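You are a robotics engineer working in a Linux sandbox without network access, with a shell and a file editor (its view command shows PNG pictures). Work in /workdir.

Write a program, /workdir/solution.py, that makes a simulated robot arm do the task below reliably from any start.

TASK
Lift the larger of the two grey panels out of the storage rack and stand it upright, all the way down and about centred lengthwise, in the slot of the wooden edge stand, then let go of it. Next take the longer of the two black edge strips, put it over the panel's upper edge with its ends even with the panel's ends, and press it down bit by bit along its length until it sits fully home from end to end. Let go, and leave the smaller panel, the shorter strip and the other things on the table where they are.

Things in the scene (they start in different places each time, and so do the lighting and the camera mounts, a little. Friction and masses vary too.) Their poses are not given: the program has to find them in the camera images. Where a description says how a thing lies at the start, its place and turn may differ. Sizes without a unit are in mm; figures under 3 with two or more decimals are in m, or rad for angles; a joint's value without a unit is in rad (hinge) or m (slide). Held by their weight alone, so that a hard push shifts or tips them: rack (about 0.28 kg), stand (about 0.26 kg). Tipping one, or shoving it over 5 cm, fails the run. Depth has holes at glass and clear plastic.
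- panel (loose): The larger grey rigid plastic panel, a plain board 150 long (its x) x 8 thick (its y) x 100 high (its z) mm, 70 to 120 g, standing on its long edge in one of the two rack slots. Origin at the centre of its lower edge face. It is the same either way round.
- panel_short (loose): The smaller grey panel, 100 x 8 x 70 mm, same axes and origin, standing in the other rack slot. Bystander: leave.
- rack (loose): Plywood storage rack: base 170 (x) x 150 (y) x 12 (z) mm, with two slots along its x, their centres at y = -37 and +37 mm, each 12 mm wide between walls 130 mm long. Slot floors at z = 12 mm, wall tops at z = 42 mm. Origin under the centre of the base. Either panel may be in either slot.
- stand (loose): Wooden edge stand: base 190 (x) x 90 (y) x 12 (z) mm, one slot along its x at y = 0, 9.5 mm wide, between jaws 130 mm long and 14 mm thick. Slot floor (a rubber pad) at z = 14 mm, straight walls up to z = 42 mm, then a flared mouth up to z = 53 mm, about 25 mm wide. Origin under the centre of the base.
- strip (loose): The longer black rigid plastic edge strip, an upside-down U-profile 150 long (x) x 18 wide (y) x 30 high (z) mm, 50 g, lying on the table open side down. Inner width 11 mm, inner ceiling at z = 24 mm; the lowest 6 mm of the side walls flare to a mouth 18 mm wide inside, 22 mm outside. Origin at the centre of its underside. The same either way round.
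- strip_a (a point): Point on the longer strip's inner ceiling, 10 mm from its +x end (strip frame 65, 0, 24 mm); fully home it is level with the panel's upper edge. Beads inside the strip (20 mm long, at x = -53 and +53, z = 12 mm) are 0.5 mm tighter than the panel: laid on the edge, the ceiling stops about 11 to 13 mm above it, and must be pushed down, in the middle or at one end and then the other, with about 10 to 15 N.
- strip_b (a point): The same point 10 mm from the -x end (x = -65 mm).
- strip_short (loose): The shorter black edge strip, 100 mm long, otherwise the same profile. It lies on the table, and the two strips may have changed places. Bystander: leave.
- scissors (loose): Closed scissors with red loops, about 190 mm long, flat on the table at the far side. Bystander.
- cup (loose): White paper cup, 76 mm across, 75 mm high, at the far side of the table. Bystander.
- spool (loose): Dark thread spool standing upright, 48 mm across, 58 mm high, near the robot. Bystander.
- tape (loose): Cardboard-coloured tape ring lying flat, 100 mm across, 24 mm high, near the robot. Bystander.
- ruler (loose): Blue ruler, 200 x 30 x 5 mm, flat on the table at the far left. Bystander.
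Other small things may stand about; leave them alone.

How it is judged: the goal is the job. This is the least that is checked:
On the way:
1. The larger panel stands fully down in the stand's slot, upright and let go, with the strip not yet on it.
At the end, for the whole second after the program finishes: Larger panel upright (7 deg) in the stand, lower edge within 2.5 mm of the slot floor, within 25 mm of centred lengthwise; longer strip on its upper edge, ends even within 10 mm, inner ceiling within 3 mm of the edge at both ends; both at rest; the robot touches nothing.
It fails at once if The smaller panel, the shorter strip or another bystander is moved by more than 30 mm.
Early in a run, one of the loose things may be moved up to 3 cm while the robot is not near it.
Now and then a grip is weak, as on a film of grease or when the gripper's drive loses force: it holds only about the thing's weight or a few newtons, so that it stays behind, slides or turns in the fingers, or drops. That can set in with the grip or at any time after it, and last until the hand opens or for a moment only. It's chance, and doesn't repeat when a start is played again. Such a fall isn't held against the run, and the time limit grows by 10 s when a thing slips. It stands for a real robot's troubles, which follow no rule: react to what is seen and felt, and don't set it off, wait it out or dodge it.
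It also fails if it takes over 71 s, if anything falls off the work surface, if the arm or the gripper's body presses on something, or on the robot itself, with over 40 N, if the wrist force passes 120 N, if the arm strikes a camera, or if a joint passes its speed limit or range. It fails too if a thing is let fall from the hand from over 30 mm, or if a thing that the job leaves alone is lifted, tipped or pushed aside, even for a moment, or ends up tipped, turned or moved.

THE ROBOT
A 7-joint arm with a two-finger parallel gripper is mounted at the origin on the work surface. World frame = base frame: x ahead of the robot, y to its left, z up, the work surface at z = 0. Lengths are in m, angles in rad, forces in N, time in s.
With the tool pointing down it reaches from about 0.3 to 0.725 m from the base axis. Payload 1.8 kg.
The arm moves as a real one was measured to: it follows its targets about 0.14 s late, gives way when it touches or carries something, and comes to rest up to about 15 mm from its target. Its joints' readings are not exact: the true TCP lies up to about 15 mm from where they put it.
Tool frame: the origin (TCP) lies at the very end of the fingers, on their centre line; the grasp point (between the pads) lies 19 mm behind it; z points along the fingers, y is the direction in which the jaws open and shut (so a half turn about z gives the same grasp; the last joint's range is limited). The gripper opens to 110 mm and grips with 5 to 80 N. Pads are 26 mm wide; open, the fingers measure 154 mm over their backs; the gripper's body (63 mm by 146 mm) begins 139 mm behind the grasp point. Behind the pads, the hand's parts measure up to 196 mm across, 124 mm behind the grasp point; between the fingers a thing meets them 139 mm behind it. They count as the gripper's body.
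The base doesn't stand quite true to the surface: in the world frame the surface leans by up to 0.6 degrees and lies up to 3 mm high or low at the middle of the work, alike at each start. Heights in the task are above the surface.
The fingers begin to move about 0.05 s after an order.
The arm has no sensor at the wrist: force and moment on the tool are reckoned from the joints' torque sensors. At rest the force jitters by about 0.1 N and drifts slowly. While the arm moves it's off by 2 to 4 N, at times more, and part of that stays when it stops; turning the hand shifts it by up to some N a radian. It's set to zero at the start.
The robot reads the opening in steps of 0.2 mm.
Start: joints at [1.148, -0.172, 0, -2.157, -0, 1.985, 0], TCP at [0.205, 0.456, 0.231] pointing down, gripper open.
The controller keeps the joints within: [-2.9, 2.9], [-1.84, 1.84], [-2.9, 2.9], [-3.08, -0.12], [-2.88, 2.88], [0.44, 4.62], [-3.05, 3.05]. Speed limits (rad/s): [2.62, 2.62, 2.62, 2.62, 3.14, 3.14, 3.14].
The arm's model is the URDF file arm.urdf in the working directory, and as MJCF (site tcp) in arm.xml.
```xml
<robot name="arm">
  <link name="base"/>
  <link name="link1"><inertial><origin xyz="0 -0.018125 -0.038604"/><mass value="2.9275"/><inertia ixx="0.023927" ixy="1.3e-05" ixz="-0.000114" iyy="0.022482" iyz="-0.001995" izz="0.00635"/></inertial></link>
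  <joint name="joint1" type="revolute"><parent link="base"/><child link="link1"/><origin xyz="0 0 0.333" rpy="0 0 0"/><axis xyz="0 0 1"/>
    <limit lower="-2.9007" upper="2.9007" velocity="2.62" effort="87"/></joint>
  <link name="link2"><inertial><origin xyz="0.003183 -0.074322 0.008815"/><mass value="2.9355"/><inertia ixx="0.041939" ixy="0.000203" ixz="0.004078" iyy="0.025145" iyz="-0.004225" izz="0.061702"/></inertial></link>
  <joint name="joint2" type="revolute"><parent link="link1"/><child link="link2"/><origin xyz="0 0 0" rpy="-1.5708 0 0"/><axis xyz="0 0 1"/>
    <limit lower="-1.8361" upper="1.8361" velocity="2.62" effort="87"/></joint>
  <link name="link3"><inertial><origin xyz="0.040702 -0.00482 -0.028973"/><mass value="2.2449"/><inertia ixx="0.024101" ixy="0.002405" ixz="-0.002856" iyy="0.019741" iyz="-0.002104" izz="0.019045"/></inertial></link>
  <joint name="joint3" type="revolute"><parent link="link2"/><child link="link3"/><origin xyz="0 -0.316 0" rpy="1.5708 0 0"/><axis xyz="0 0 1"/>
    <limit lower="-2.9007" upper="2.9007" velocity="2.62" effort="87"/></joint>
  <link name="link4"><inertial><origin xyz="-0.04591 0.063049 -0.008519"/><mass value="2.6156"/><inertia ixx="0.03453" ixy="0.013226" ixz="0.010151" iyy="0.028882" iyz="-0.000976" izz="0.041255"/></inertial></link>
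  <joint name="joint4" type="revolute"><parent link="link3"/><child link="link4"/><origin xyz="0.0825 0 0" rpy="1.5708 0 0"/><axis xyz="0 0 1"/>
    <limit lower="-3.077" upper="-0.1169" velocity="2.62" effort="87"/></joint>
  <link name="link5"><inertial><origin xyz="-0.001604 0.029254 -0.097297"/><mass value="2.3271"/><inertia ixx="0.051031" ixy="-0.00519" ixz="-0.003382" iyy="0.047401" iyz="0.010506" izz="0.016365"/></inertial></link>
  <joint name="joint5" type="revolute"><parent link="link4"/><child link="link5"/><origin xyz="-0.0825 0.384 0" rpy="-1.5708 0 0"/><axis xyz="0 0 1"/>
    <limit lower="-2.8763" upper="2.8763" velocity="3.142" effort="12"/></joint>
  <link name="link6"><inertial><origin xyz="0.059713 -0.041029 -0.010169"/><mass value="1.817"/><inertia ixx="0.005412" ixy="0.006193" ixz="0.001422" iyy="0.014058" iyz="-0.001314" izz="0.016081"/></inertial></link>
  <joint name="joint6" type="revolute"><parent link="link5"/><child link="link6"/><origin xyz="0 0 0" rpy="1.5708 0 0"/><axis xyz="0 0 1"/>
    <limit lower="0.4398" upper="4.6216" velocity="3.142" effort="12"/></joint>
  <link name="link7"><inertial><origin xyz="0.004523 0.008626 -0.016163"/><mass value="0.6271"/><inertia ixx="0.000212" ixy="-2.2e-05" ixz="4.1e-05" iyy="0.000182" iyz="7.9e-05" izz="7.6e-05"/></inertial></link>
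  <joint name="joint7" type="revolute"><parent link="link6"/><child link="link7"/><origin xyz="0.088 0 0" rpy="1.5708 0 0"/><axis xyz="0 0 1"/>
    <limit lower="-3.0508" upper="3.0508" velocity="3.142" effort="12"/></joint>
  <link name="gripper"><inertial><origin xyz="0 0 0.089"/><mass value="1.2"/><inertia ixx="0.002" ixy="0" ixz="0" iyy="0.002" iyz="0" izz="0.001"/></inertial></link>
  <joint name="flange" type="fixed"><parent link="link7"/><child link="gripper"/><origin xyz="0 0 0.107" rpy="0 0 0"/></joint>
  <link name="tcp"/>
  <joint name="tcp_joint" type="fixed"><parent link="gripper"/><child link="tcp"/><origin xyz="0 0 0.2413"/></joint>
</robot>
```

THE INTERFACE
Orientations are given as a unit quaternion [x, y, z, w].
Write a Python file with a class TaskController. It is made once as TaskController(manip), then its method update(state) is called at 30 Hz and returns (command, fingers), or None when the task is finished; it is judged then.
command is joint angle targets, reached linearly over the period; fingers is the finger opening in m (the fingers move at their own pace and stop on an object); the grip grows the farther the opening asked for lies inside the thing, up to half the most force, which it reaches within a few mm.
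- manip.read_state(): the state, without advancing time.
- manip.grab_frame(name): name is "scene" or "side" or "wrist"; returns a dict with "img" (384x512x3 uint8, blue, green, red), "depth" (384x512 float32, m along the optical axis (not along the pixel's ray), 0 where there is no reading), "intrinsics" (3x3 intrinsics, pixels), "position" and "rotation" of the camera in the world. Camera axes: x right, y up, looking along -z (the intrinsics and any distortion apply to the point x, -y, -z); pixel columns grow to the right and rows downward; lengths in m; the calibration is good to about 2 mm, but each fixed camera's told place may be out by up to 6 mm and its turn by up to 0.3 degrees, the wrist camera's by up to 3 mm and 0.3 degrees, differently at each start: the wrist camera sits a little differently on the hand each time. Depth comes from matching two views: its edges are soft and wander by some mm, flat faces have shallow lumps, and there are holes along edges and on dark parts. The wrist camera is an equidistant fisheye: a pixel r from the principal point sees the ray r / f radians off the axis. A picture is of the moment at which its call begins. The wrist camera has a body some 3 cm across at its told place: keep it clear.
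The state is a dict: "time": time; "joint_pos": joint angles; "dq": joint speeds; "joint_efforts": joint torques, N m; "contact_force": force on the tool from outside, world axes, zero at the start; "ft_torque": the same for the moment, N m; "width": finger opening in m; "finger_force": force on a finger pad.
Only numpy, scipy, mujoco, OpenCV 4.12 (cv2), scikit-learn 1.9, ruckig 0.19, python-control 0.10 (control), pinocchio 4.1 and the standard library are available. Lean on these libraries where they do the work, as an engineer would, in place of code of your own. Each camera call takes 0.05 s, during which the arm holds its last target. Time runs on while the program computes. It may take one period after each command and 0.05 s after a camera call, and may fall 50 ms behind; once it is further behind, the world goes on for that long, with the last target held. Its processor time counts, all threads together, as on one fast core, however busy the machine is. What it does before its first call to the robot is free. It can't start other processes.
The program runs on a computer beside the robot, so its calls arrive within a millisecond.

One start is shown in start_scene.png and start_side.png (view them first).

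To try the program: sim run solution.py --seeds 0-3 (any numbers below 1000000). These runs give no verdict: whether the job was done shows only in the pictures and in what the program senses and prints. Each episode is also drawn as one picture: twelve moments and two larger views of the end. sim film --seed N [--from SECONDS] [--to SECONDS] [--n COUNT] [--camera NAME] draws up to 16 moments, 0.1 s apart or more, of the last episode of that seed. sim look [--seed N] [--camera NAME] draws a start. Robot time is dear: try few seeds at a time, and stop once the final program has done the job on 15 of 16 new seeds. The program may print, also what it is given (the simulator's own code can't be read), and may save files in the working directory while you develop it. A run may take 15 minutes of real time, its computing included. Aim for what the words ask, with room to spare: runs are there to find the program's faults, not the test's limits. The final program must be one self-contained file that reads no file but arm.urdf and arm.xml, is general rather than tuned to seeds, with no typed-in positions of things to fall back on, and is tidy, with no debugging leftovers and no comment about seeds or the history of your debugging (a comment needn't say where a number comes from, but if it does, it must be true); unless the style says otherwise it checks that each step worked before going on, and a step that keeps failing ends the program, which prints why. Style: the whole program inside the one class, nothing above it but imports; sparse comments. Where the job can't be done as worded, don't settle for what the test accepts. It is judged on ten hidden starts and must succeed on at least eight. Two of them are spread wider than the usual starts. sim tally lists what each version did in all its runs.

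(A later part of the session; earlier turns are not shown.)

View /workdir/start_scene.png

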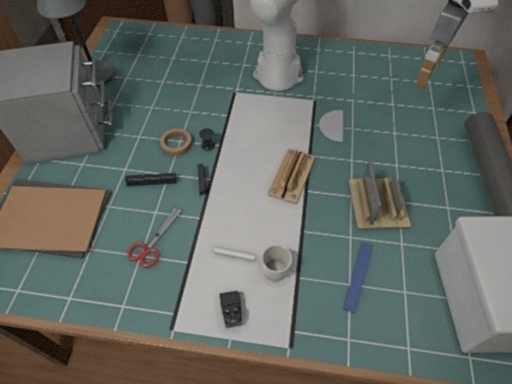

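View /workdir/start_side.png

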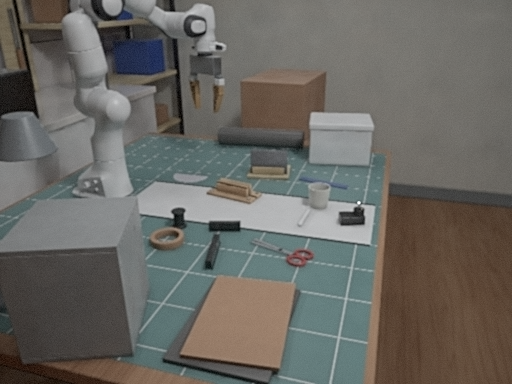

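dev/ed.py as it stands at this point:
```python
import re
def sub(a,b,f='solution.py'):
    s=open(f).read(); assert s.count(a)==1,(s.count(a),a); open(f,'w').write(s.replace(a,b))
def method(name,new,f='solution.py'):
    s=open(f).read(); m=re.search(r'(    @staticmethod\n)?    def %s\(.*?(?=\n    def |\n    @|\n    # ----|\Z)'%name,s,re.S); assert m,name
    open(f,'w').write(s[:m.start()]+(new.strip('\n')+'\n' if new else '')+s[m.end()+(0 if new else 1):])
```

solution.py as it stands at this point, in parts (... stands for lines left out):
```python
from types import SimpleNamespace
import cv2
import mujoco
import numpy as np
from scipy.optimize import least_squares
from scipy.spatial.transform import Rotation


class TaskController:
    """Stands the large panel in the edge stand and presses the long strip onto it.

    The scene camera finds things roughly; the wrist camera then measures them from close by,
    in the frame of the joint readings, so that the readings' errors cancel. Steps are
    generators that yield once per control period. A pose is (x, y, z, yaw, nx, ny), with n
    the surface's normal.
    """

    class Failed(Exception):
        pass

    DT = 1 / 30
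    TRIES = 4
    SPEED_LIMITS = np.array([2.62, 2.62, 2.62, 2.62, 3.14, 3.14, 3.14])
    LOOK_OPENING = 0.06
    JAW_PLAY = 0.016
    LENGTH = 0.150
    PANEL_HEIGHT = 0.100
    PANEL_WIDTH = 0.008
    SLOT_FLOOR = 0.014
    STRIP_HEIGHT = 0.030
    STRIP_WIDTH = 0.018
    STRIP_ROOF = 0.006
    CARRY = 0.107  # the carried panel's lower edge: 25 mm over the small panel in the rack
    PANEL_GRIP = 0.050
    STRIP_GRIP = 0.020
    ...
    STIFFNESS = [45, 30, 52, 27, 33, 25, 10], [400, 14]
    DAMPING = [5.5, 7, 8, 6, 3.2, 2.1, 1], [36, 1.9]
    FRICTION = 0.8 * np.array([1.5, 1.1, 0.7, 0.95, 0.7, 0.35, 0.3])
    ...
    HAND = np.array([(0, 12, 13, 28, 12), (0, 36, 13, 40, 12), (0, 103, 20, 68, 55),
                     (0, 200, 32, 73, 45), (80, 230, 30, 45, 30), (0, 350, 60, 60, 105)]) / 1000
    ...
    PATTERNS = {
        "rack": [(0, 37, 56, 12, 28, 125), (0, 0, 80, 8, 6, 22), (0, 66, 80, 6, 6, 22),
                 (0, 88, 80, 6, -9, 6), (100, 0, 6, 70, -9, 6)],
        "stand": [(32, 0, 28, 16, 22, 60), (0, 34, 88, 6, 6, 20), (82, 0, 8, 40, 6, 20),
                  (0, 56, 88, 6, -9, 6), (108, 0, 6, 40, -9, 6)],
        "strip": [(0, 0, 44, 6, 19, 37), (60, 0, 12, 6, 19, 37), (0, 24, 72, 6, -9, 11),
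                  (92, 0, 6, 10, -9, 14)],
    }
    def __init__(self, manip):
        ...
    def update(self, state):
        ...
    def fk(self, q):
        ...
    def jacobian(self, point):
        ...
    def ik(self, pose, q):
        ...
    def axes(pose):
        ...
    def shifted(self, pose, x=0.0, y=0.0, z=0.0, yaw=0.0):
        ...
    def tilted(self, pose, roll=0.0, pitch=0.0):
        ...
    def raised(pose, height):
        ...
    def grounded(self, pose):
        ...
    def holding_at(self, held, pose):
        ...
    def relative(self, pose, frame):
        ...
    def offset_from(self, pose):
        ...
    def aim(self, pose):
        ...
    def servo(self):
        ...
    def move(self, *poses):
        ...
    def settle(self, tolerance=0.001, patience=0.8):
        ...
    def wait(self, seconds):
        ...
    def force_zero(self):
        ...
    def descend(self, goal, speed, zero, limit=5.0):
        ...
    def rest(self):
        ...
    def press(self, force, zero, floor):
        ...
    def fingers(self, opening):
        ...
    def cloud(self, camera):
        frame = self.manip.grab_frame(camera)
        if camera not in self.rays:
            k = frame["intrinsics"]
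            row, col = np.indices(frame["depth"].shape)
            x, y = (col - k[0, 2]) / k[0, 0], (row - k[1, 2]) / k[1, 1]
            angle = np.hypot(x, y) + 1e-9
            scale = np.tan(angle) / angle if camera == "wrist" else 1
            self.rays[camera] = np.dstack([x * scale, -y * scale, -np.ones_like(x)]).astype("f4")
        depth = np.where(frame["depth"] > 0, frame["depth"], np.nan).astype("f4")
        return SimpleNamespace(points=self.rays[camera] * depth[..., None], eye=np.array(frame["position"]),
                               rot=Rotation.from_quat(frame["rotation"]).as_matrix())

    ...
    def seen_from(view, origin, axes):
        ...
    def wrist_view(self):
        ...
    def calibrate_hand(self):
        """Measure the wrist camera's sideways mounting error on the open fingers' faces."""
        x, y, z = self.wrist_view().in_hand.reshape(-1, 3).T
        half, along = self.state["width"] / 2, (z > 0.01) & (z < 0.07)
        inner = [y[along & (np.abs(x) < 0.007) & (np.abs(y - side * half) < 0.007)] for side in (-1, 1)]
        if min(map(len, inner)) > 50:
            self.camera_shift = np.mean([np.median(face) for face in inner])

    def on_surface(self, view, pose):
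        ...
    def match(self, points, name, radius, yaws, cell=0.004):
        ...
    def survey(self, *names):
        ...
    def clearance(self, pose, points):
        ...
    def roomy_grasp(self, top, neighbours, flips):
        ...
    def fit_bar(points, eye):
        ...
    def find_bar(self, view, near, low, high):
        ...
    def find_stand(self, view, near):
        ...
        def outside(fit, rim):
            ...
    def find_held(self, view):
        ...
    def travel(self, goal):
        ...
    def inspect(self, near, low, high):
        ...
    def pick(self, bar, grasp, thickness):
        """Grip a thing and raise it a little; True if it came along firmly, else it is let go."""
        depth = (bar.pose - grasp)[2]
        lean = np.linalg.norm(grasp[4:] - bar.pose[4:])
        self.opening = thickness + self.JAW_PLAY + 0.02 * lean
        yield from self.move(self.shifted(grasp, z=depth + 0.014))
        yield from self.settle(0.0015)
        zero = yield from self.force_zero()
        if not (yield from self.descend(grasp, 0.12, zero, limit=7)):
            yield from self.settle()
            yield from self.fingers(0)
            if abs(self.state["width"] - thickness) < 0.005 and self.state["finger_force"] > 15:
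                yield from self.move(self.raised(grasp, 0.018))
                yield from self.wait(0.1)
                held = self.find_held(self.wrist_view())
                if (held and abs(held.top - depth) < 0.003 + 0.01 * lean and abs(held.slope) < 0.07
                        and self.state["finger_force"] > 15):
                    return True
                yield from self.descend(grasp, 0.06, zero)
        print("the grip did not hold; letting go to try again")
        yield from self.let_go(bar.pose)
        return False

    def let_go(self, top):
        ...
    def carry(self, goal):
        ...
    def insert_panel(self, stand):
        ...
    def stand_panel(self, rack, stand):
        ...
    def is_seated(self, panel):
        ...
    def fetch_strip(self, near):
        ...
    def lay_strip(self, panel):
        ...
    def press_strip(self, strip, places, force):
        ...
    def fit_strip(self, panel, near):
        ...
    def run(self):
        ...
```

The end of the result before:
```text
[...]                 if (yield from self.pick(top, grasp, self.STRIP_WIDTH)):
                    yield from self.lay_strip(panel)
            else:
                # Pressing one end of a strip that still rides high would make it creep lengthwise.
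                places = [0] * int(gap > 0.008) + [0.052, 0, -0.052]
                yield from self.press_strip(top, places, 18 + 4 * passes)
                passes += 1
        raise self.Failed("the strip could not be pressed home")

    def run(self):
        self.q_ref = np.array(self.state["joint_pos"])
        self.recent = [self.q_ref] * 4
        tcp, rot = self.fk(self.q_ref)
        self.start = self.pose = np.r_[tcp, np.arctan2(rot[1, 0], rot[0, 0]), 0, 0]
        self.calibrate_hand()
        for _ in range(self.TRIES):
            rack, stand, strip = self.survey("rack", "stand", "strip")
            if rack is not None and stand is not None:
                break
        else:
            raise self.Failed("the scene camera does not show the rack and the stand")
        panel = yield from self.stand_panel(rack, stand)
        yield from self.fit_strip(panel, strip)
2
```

```bash
cd /workdir; python - <<'E'
import sys; sys.path.insert(0,'dev')
from ed import *
sub("A pose is (x, y, z, yaw, nx, ny), with n\n    the surface's normal.","A pose is (x, y, z, yaw, nx, ny), with n\n    its upward axis.")
sub("the grip did not hold; letting go to try again","no firm grip; letting go to try again")
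sub('''depth[..., None], eye=np.array(frame["position"]),
''','''depth[..., None],
                               eye=np.array(frame["position"]),
''')
sub('''        half, along = self.state["width"] / 2, (z > 0.01) & (z < 0.07)
        inner = [y[along & (np.abs(x) < 0.007) & (np.abs(y - side * half) < 0.007)] for side in (-1, 1)]''','''        half, pad = self.state["width"] / 2, (z > 0.01) & (z < 0.07) & (np.abs(x) < 0.007)
        inner = [y[pad & (np.abs(y - side * half) < 0.007)] for side in (-1, 1)]''')
E
sed -n 330,412p solution.py; sim run solution.py --seeds 5000-5015 | tee dev/final.txt
```

```text
            turned = {band: cv2.warpAffine(grid, warp, (size, size)) for band, grid in counts.items()}
            score = np.ones((size, size), "f4")
            for *box, low, high in patches:
                x, y, half_x, half_y = (int(value / 1000 / cell) for value in box)
                agree, seen = (cv2.blur(turned[band], (2 * half_x + 1, 2 * half_y + 1))
                               for band in ((low, high), (-9, 125)))
                score *= np.roll(0.05 + 0.95 * (agree + 0.02) / (seen + 0.06), (-y, -x), (0, 1))
            _, best, _, where = cv2.minMaxLoc(score, allowed)
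            x, y = (cv2.invertAffineTransform(warp) @ [*where, 1] - size // 2) * cell
            found.append((best ** (1 / len(patches)), x, y, yaw))
        score, *place = max(found)
        return np.array(place) if score > 0.6 else None

    def survey(self, *names):
        """Rough poses from the scene camera, searched over the arm's reach; None if not seen."""
        view = self.cloud("scene")
        middle = self.on_surface(view, np.array([0.5, 0, 0, 0, 0, 0]))
        points = self.seen_from(view, middle[:3], self.axes(middle))[0]
        tall = cv2.erode((points[..., 2] > 0.125).astype("u1"), np.ones((2, 2), "u1")) > 0
        self.tall = points[tall][::3] + middle[:3]
        reach = np.hypot(points[..., 0] + middle[0], points[..., 1])
        points = points[(reach > 0.18) & (reach < 0.87)]
        poses = []
        for name in names:
            place = self.match(points, name, 0.58, np.radians(np.arange(-90, 90, 6)))
            poses.append(None if place is None else self.shifted(middle, *place[:2], yaw=place[2]))
        return poses

    def clearance(self, pose, points):
        local = (points - pose[:3]) @ self.axes(pose)
        local = local[np.hypot(local[:, 0], local[:, 1]) < 0.18]
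        return min(np.linalg.norm(np.maximum(np.abs(local - [x, 0, z]) - half, 0), axis=1).min(initial=1)
                   for x, z, *half in self.HAND)

    def roomy_grasp(self, top, neighbours, flips):
        """The grasp of the strip, slid along it and leant sideways as needed to keep the hand clear."""
        bearing = np.arctan2(top[1], top[0])
        tall = self.tall[np.linalg.norm(self.tall[:, :2] - top[:2], axis=1) < 0.3]
        options = [(0.1 * abs(top[3] + flip - bearing / 2) + 8 * abs(x) + 1.5 * abs(roll), flip, x, roll)
                   for flip in flips if abs(top[3] + flip - bearing) < 2.6
                   for x in (0, -0.015, 0.015, -0.03) for roll in np.arange(-3, 4) * 0.13]
        best = np.inf, None
        for cost, flip, x, roll in sorted(options):
            if cost < best[0]:
                depth = self.STRIP_GRIP - 0.012 * abs(roll)
                grasp = self.tilted(self.shifted(self.shifted(top, yaw=flip), x=x, z=-depth), roll)
                room = min(self.clearance(self.raised(grasp, z), tall) for z in (0, 0.07))
                # The scene camera's points lie less surely in the hand's frame than the wrist's.
                cost += 60 * max(0, 0.03 - room) + 200 * max(0, 0.005 - self.clearance(grasp, neighbours))
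                best = min(best, (cost, grasp), key=lambda option: option[0])
        return best[1]

    @staticmethod
    def fit_bar(points, eye):
        """Middle, direction, slope and size of a long narrow top face."""
        keep = points[:, 2] > np.percentile(points[:, 2], 30)
        for _ in range(5):
            centre = points[keep, :2].mean(axis=0)
            along = np.linalg.eigh(np.cov(points[keep, :2].T))[1][:, 1]
            along *= np.sign(along[0])
            u = (points[:, :2] - centre) @ along
            line = np.polyfit(u[keep], points[keep, 2], 1)
            above = points[:, 2] - np.polyval(line, u)
            keep = above > -0.002
        # Pixels blurred by the edges are put back on the face, along their rays.
        face, above = points[above > -0.009], above[above > -0.009]
        face = eye + (face - eye) * (1 + above / (eye[2] - face[:, 2]))[:, None]
        u, v = ((face[:, :2] - centre) @ np.c_[along, [-along[1], along[0]]]).T
        skew, side = np.polyfit(u, v, 1)
        back, front = np.percentile(u, [0.5, 99.5])
        mid = (back + front) / 2
        x, y = centre + along * mid + np.array([-along[1], along[0]]) * (side + skew * mid)
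        return SimpleNamespace(x=x, y=y, top=np.polyval(line, mid), slope=line[0],
                               yaw=np.arctan2(along[1], along[0]) + skew, length=front - back + 0.002,
                               width=np.ptp(np.percentile(v - skew * u, [3, 97])))

    def find_bar(self, view, near, low, high):
        """The long top face between these heights that lies closest to near, or None."""
        ground = self.on_surface(view, near)
        points, eye = self.seen_from(view, ground[:3], self.axes(ground))
        inside = (view.free & (points[..., 2] > low) & (points[..., 2] < high)
                  & (np.hypot(points[..., 0], points[..., 1]) < 0.19))
        whole = cv2.morphologyEx(inside.astype("u1"), cv2.MORPH_CLOSE, np.ones((5, 5), "u1"))
seed 5000: ran (29.53 s, 0.58 s of it while the program computed)
  peaks (forces smoothed over 0.04 s; joint_speed as a share of its limit): {'wrist_N': 25.03, 'joint_speed': 0.57}
  printed:
    strip home: gap 0.1 mm, ends off by 1.5 mm
    done
seed 5001: ran (28.49 s, 0.64 s of it while the program computed)
  peaks (forces smoothed over 0.04 s; joint_speed as a share of its limit): {'wrist_N': 25.34, 'joint_speed': 0.56}
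  printed:
    strip home: gap 0.1 mm, ends off by 2.9 mm
    done
seed 5002: ran (29.18 s, 0.57 s of it while the program computed)
  peaks (forces smoothed over 0.04 s; joint_speed as a share of its limit): {'wrist_N': 21.6, 'joint_speed': 0.56}
  printed:
    strip home: gap 0.2 mm, ends off by 2.5 mm
    done
seed 5003: ran (28.57 s, 0.52 s of it while the program computed)
  peaks (forces smoothed over 0.04 s; joint_speed as a share of its limit): {'wrist_N': 23.2, 'joint_speed': 0.56}
  printed:
    strip home: gap 0.0 mm, ends off by 4.0 mm
    done
seed 5004: ran (29.17 s, 0.62 s of it while the program computed)
  peaks (forces smoothed over 0.04 s; joint_speed as a share of its limit): {'wrist_N': 24.64, 'joint_speed': 0.56}
  printed:
    strip home: gap 0.1 mm, ends off by 1.2 mm
    done
seed 5005: ran (30.15 s, 0.58 s of it while the program computed)
  peaks (forces smoothed over 0.04 s; joint_speed as a share of its limit): {'wrist_N': 24.65, 'joint_speed': 0.56}
  printed:
    strip home: gap 0.2 mm, ends off by 2.4 mm
    done
seed 5006: ran (29.42 s, 0.59 s of it while the program computed)
  peaks (forces smoothed over 0.04 s; joint_speed as a share of its limit): {'wrist_N': 27.94, 'joint_speed': 0.56}
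  printed:
    strip home: gap 0.1 mm, ends off by 2.9 mm
    done
seed 5007: ran (29.72 s, 0.52 s of it while the program computed)
  peaks (forces smoothed over 0.04 s; joint_speed as a share of its limit): {'wrist_N': 27.69, 'joint_speed': 0.57}
  printed:
    strip home: gap 0.2 mm, ends off by 3.2 mm
    done
seed 5008: ran (29.23 s, 0.63 s of it while the program computed)
  peaks (forces smoothed over 0.04 s; joint_speed as a share of its limit): {'wrist_N': 25.44, 'joint_speed': 0.56}
  printed:
    strip home: gap 0.1 mm, ends off by 1.9 mm
    done
seed 5009: ran (31.26 s, 0.57 s of it while the program computed)
  peaks (forces smoothed over 0.04 s; joint_speed as a share of its limit): {'wrist_N': 23.88, 'joint_speed': 0.57}
  printed:
    strip home: gap 0.0 mm, ends off by 3.3 mm
    done
seed 5010: ran (31.15 s, 0.62 s of it while the program computed)
  peaks (forces smoothed over 0.04 s; joint_speed as a share of its limit): {'wrist_N': 28.0, 'joint_speed': 0.56}
  printed:
    strip home: gap 0.2 mm, ends off by 1.3 mm
    done
seed 5011: ran (29.33 s, 0.47 s of it while the program computed)
  peaks (forces smoothed over 0.04 s; joint_speed as a share of its limit): {'wrist_N': 24.21, 'joint_speed': 0.56}
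  printed:
    strip home: gap 0.1 mm, ends off by 2.4 mm
    done
seed 5012: ran (32.86 s, 0.61 s of it while the program computed)
  peaks (forces smoothed over 0.04 s; joint_speed as a share of its limit): {'wrist_N': 22.71, 'joint_speed': 0.56}
  printed:
    no firm grip; letting go to try again
    strip home: gap 0.1 mm, ends off by 2.3 mm
    done
seed 5013: ran (34.4 s, 0.62 s of it while the program computed)
  peaks (forces smoothed over 0.04 s; joint_speed as a share of its limit): {'wrist_N': 22.9, 'joint_speed': 0.57}
  printed:
    no firm grip; letting go to try again
    strip home: gap 0.1 mm, ends off by 3.0 mm
    done
seed 5014: ran (28.77 s, 0.67 s of it while the program computed)
  peaks (forces smoothed over 0.04 s; joint_speed as a share of its limit): {'wrist_N': 22.77, 'joint_speed': 0.56}
  printed:
    strip home: gap 0.2 mm, ends off by 1.9 mm
    done
seed 5015: ran (33.3 s, 0.58 s of it while the program computed)
  peaks (forces smoothed over 0.04 s; joint_speed as a share of its limit): {'wrist_N': 22.69, 'joint_speed': 0.56}
  printed:
    no firm grip; letting go to try again
    strip home: gap 0.2 mm, ends off by 1.8 mm
    done
seed 5000 drawn, picture: /workdir/pics/film_72_5000.png
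seed 5001 drawn, picture: /workdir/pics/film_72_5001.png
seed 5002 drawn, picture: /workdir/pics/film_72_5002.png
seed 5003 drawn, picture: /workdir/pics/film_72_5003.png
seed 5004 drawn, picture: /workdir/pics/film_72_5004.png
seed 5005 drawn, picture: /workdir/pics/film_72_5005.png
seed 5006 drawn, picture: /workdir/pics/film_72_5006.png
seed 5007 drawn, picture: /workdir/pics/film_72_5007.png
seed 5008 drawn, picture: /workdir/pics/film_72_5008.png
seed 5009 drawn, picture: /workdir/pics/film_72_5009.png
seed 5010 drawn, picture: /workdir/pics/film_72_5010.png
seed 5011 drawn, picture: /workdir/pics/film_72_5011.png
seed 5012 drawn, picture: /workdir/pics/film_72_5012.png
seed 5013 drawn, picture: /workdir/pics/film_72_5013.png
seed 5014 drawn, picture: /workdir/pics/film_72_5014.png
seed 5015 drawn, picture: /workdir/pics/film_72_5015.png
16 run
```

```bash
cd /workdir; python - <<'E'
import cv2,numpy as np
A=[];B=[]
for s in range(5000,5016):
    f=cv2.imread(f'pics/film_72_{s}.png'); g=cv2.cvtColor(f,6)
    a,b=g[:225,:300],g[450:675,900:1200]
    im=cv2.resize(np.dstack([b,b,a])[40:205,20:290],None,fx=1.8,fy=1.8,interpolation=2); cv2.putText(im,str(s),(5,20),0,.7,(0,255,255),2); A.append(im)
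    im=cv2.resize(f[850:980,750:990],None,fx=2,fy=2,interpolation=2); cv2.putText(im,str(s),(5,20),0,.7,(0,255,255),2); B.append(im)
for n,I in(('m.png',A),('m2.png',B)): cv2.imwrite(n,np.vstack([np.hstack(I[i:i+4]) for i in range(0,16,4)]))
E
sim tally | tail -20
```

View /workdir/m.png

View /workdir/m2.png

```text
version 1, dev/probe.py: 1 runs, on seeds 4; peak wrist force 2 N, highest fall 0 mm, largest shift of a thing to be left alone 0 mm
version 2, dev/grab.py: 16 runs, on seeds 0-15; peak wrist force 0 N, highest fall 0 mm, largest shift of a thing to be left alone 0 mm
version 3, dev/dbg.py: 1 runs, on seeds 1; peak wrist force 28 N, highest fall 14 mm, largest shift of a thing to be left alone 128 mm
version 4, dev/dbg.py: 1 runs, on seeds 1; peak wrist force 29 N, highest fall 0 mm, largest shift of a thing to be left alone 7 mm
version 5, dev/dbg.py: 4 runs, on seeds 2-5; peak wrist force 29 N, highest fall 0 mm, largest shift of a thing to be left alone 0 mm
version 6, dev/dbg.py: 16 runs, on seeds 6-21; peak wrist force 115 N, highest fall 1 mm, largest shift of a thing to be left alone 401 mm
version 7, dev/dbg.py: 4 runs, on seeds 7,16-17,19; peak wrist force 28 N, highest fall 0 mm, largest shift of a thing to be left alone 0 mm
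version 8, dev/dbg.py: 12 runs, on seeds 22-33; peak wrist force 28 N, highest fall 0 mm, largest shift of a thing to be left alone 0 mm
version 9, dev/dbg.py: 1 runs, on seeds 34; peak wrist force 25 N, highest fall 7 mm, largest shift of a thing to be left alone 0 mm
version 10, solution.py as it stands: 16 runs, on seeds 5000-5015; peak wrist force 28 N, highest fall 0 mm, largest shift of a thing to be left alone 0 mm
```

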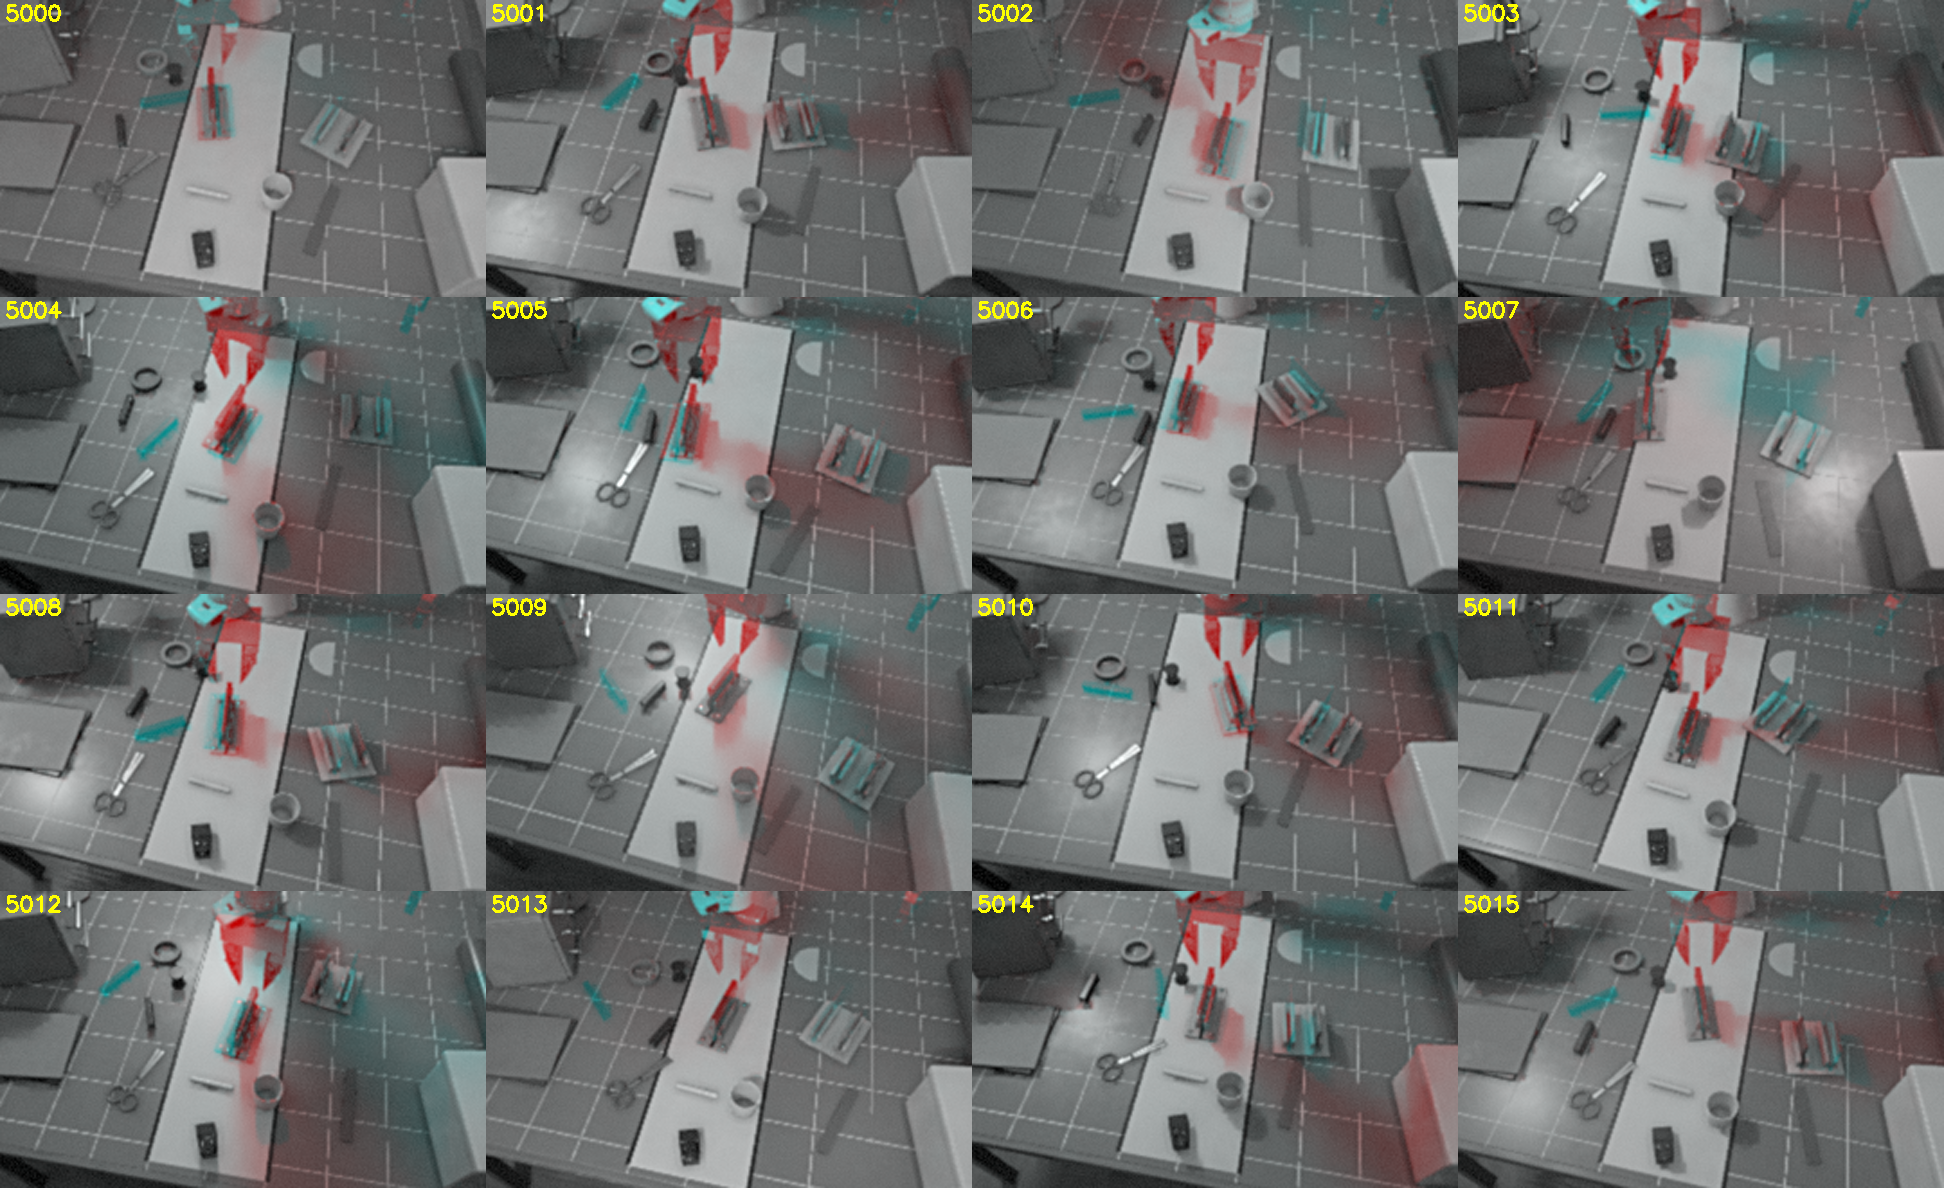

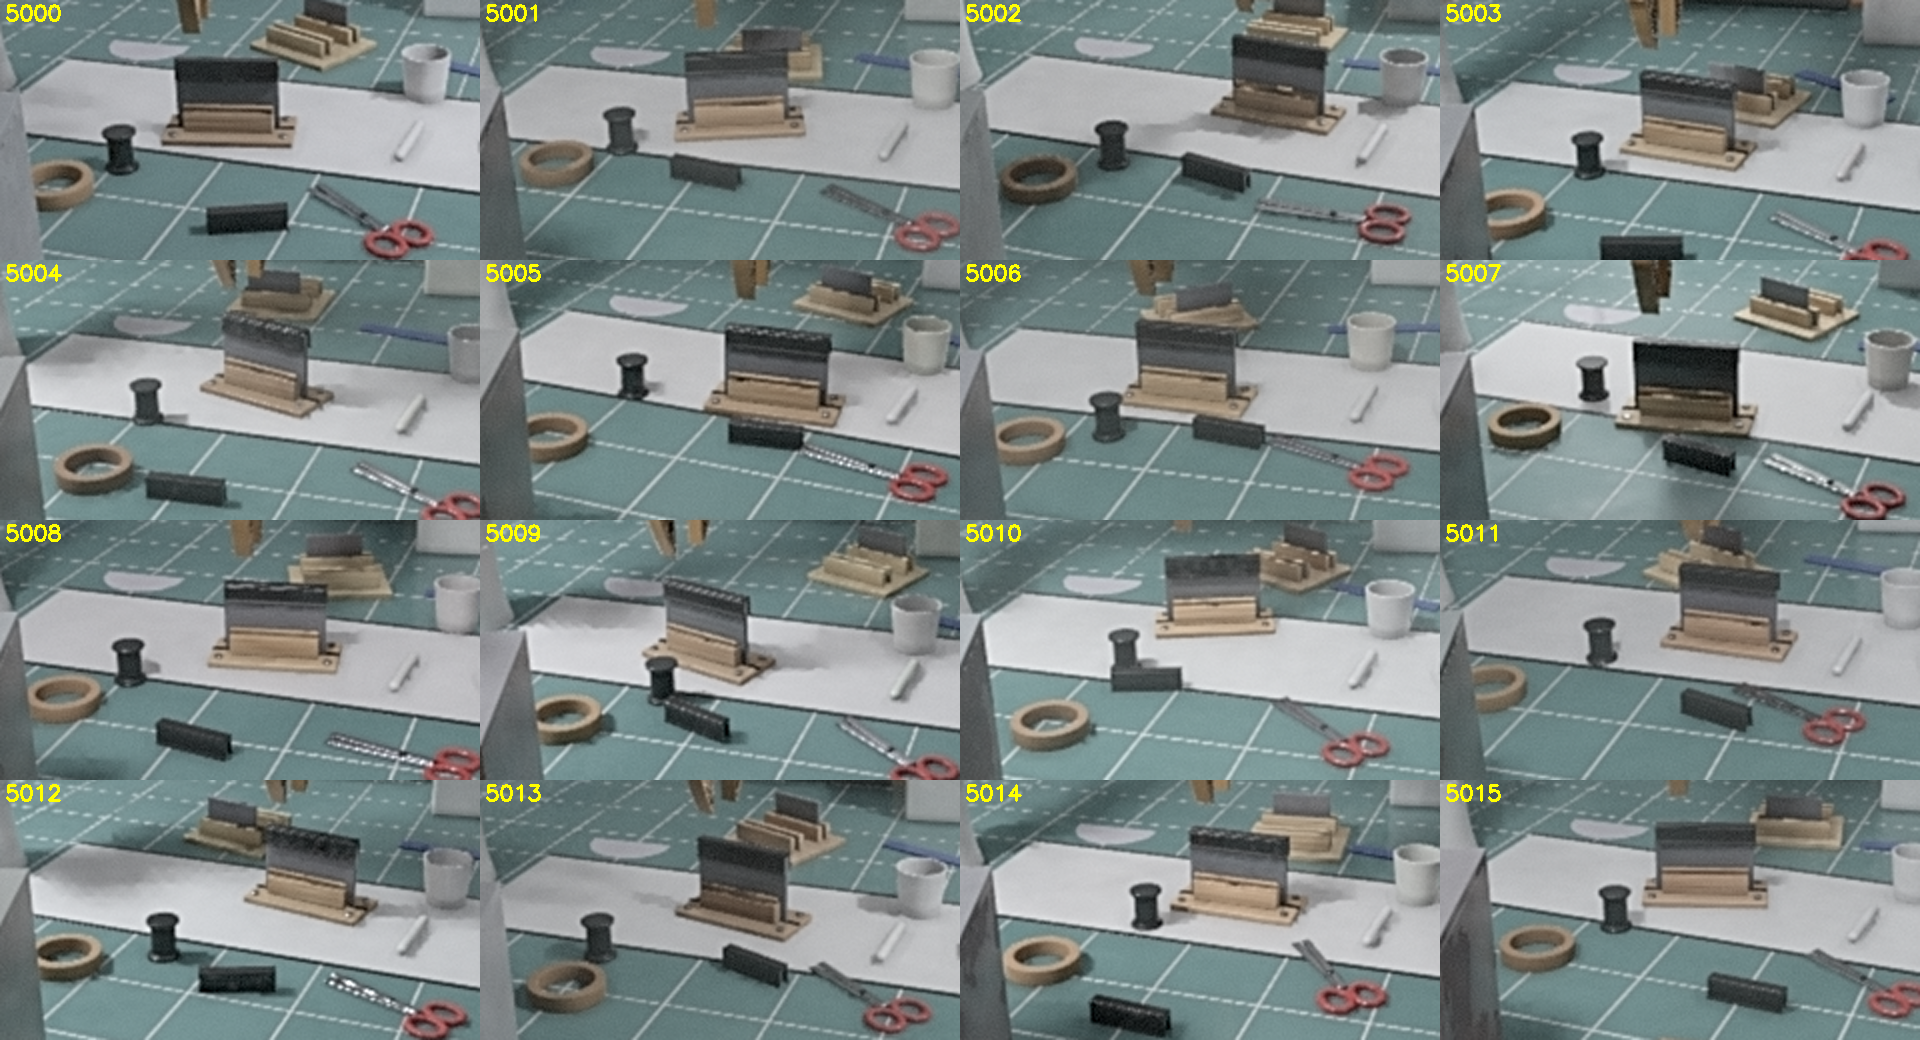

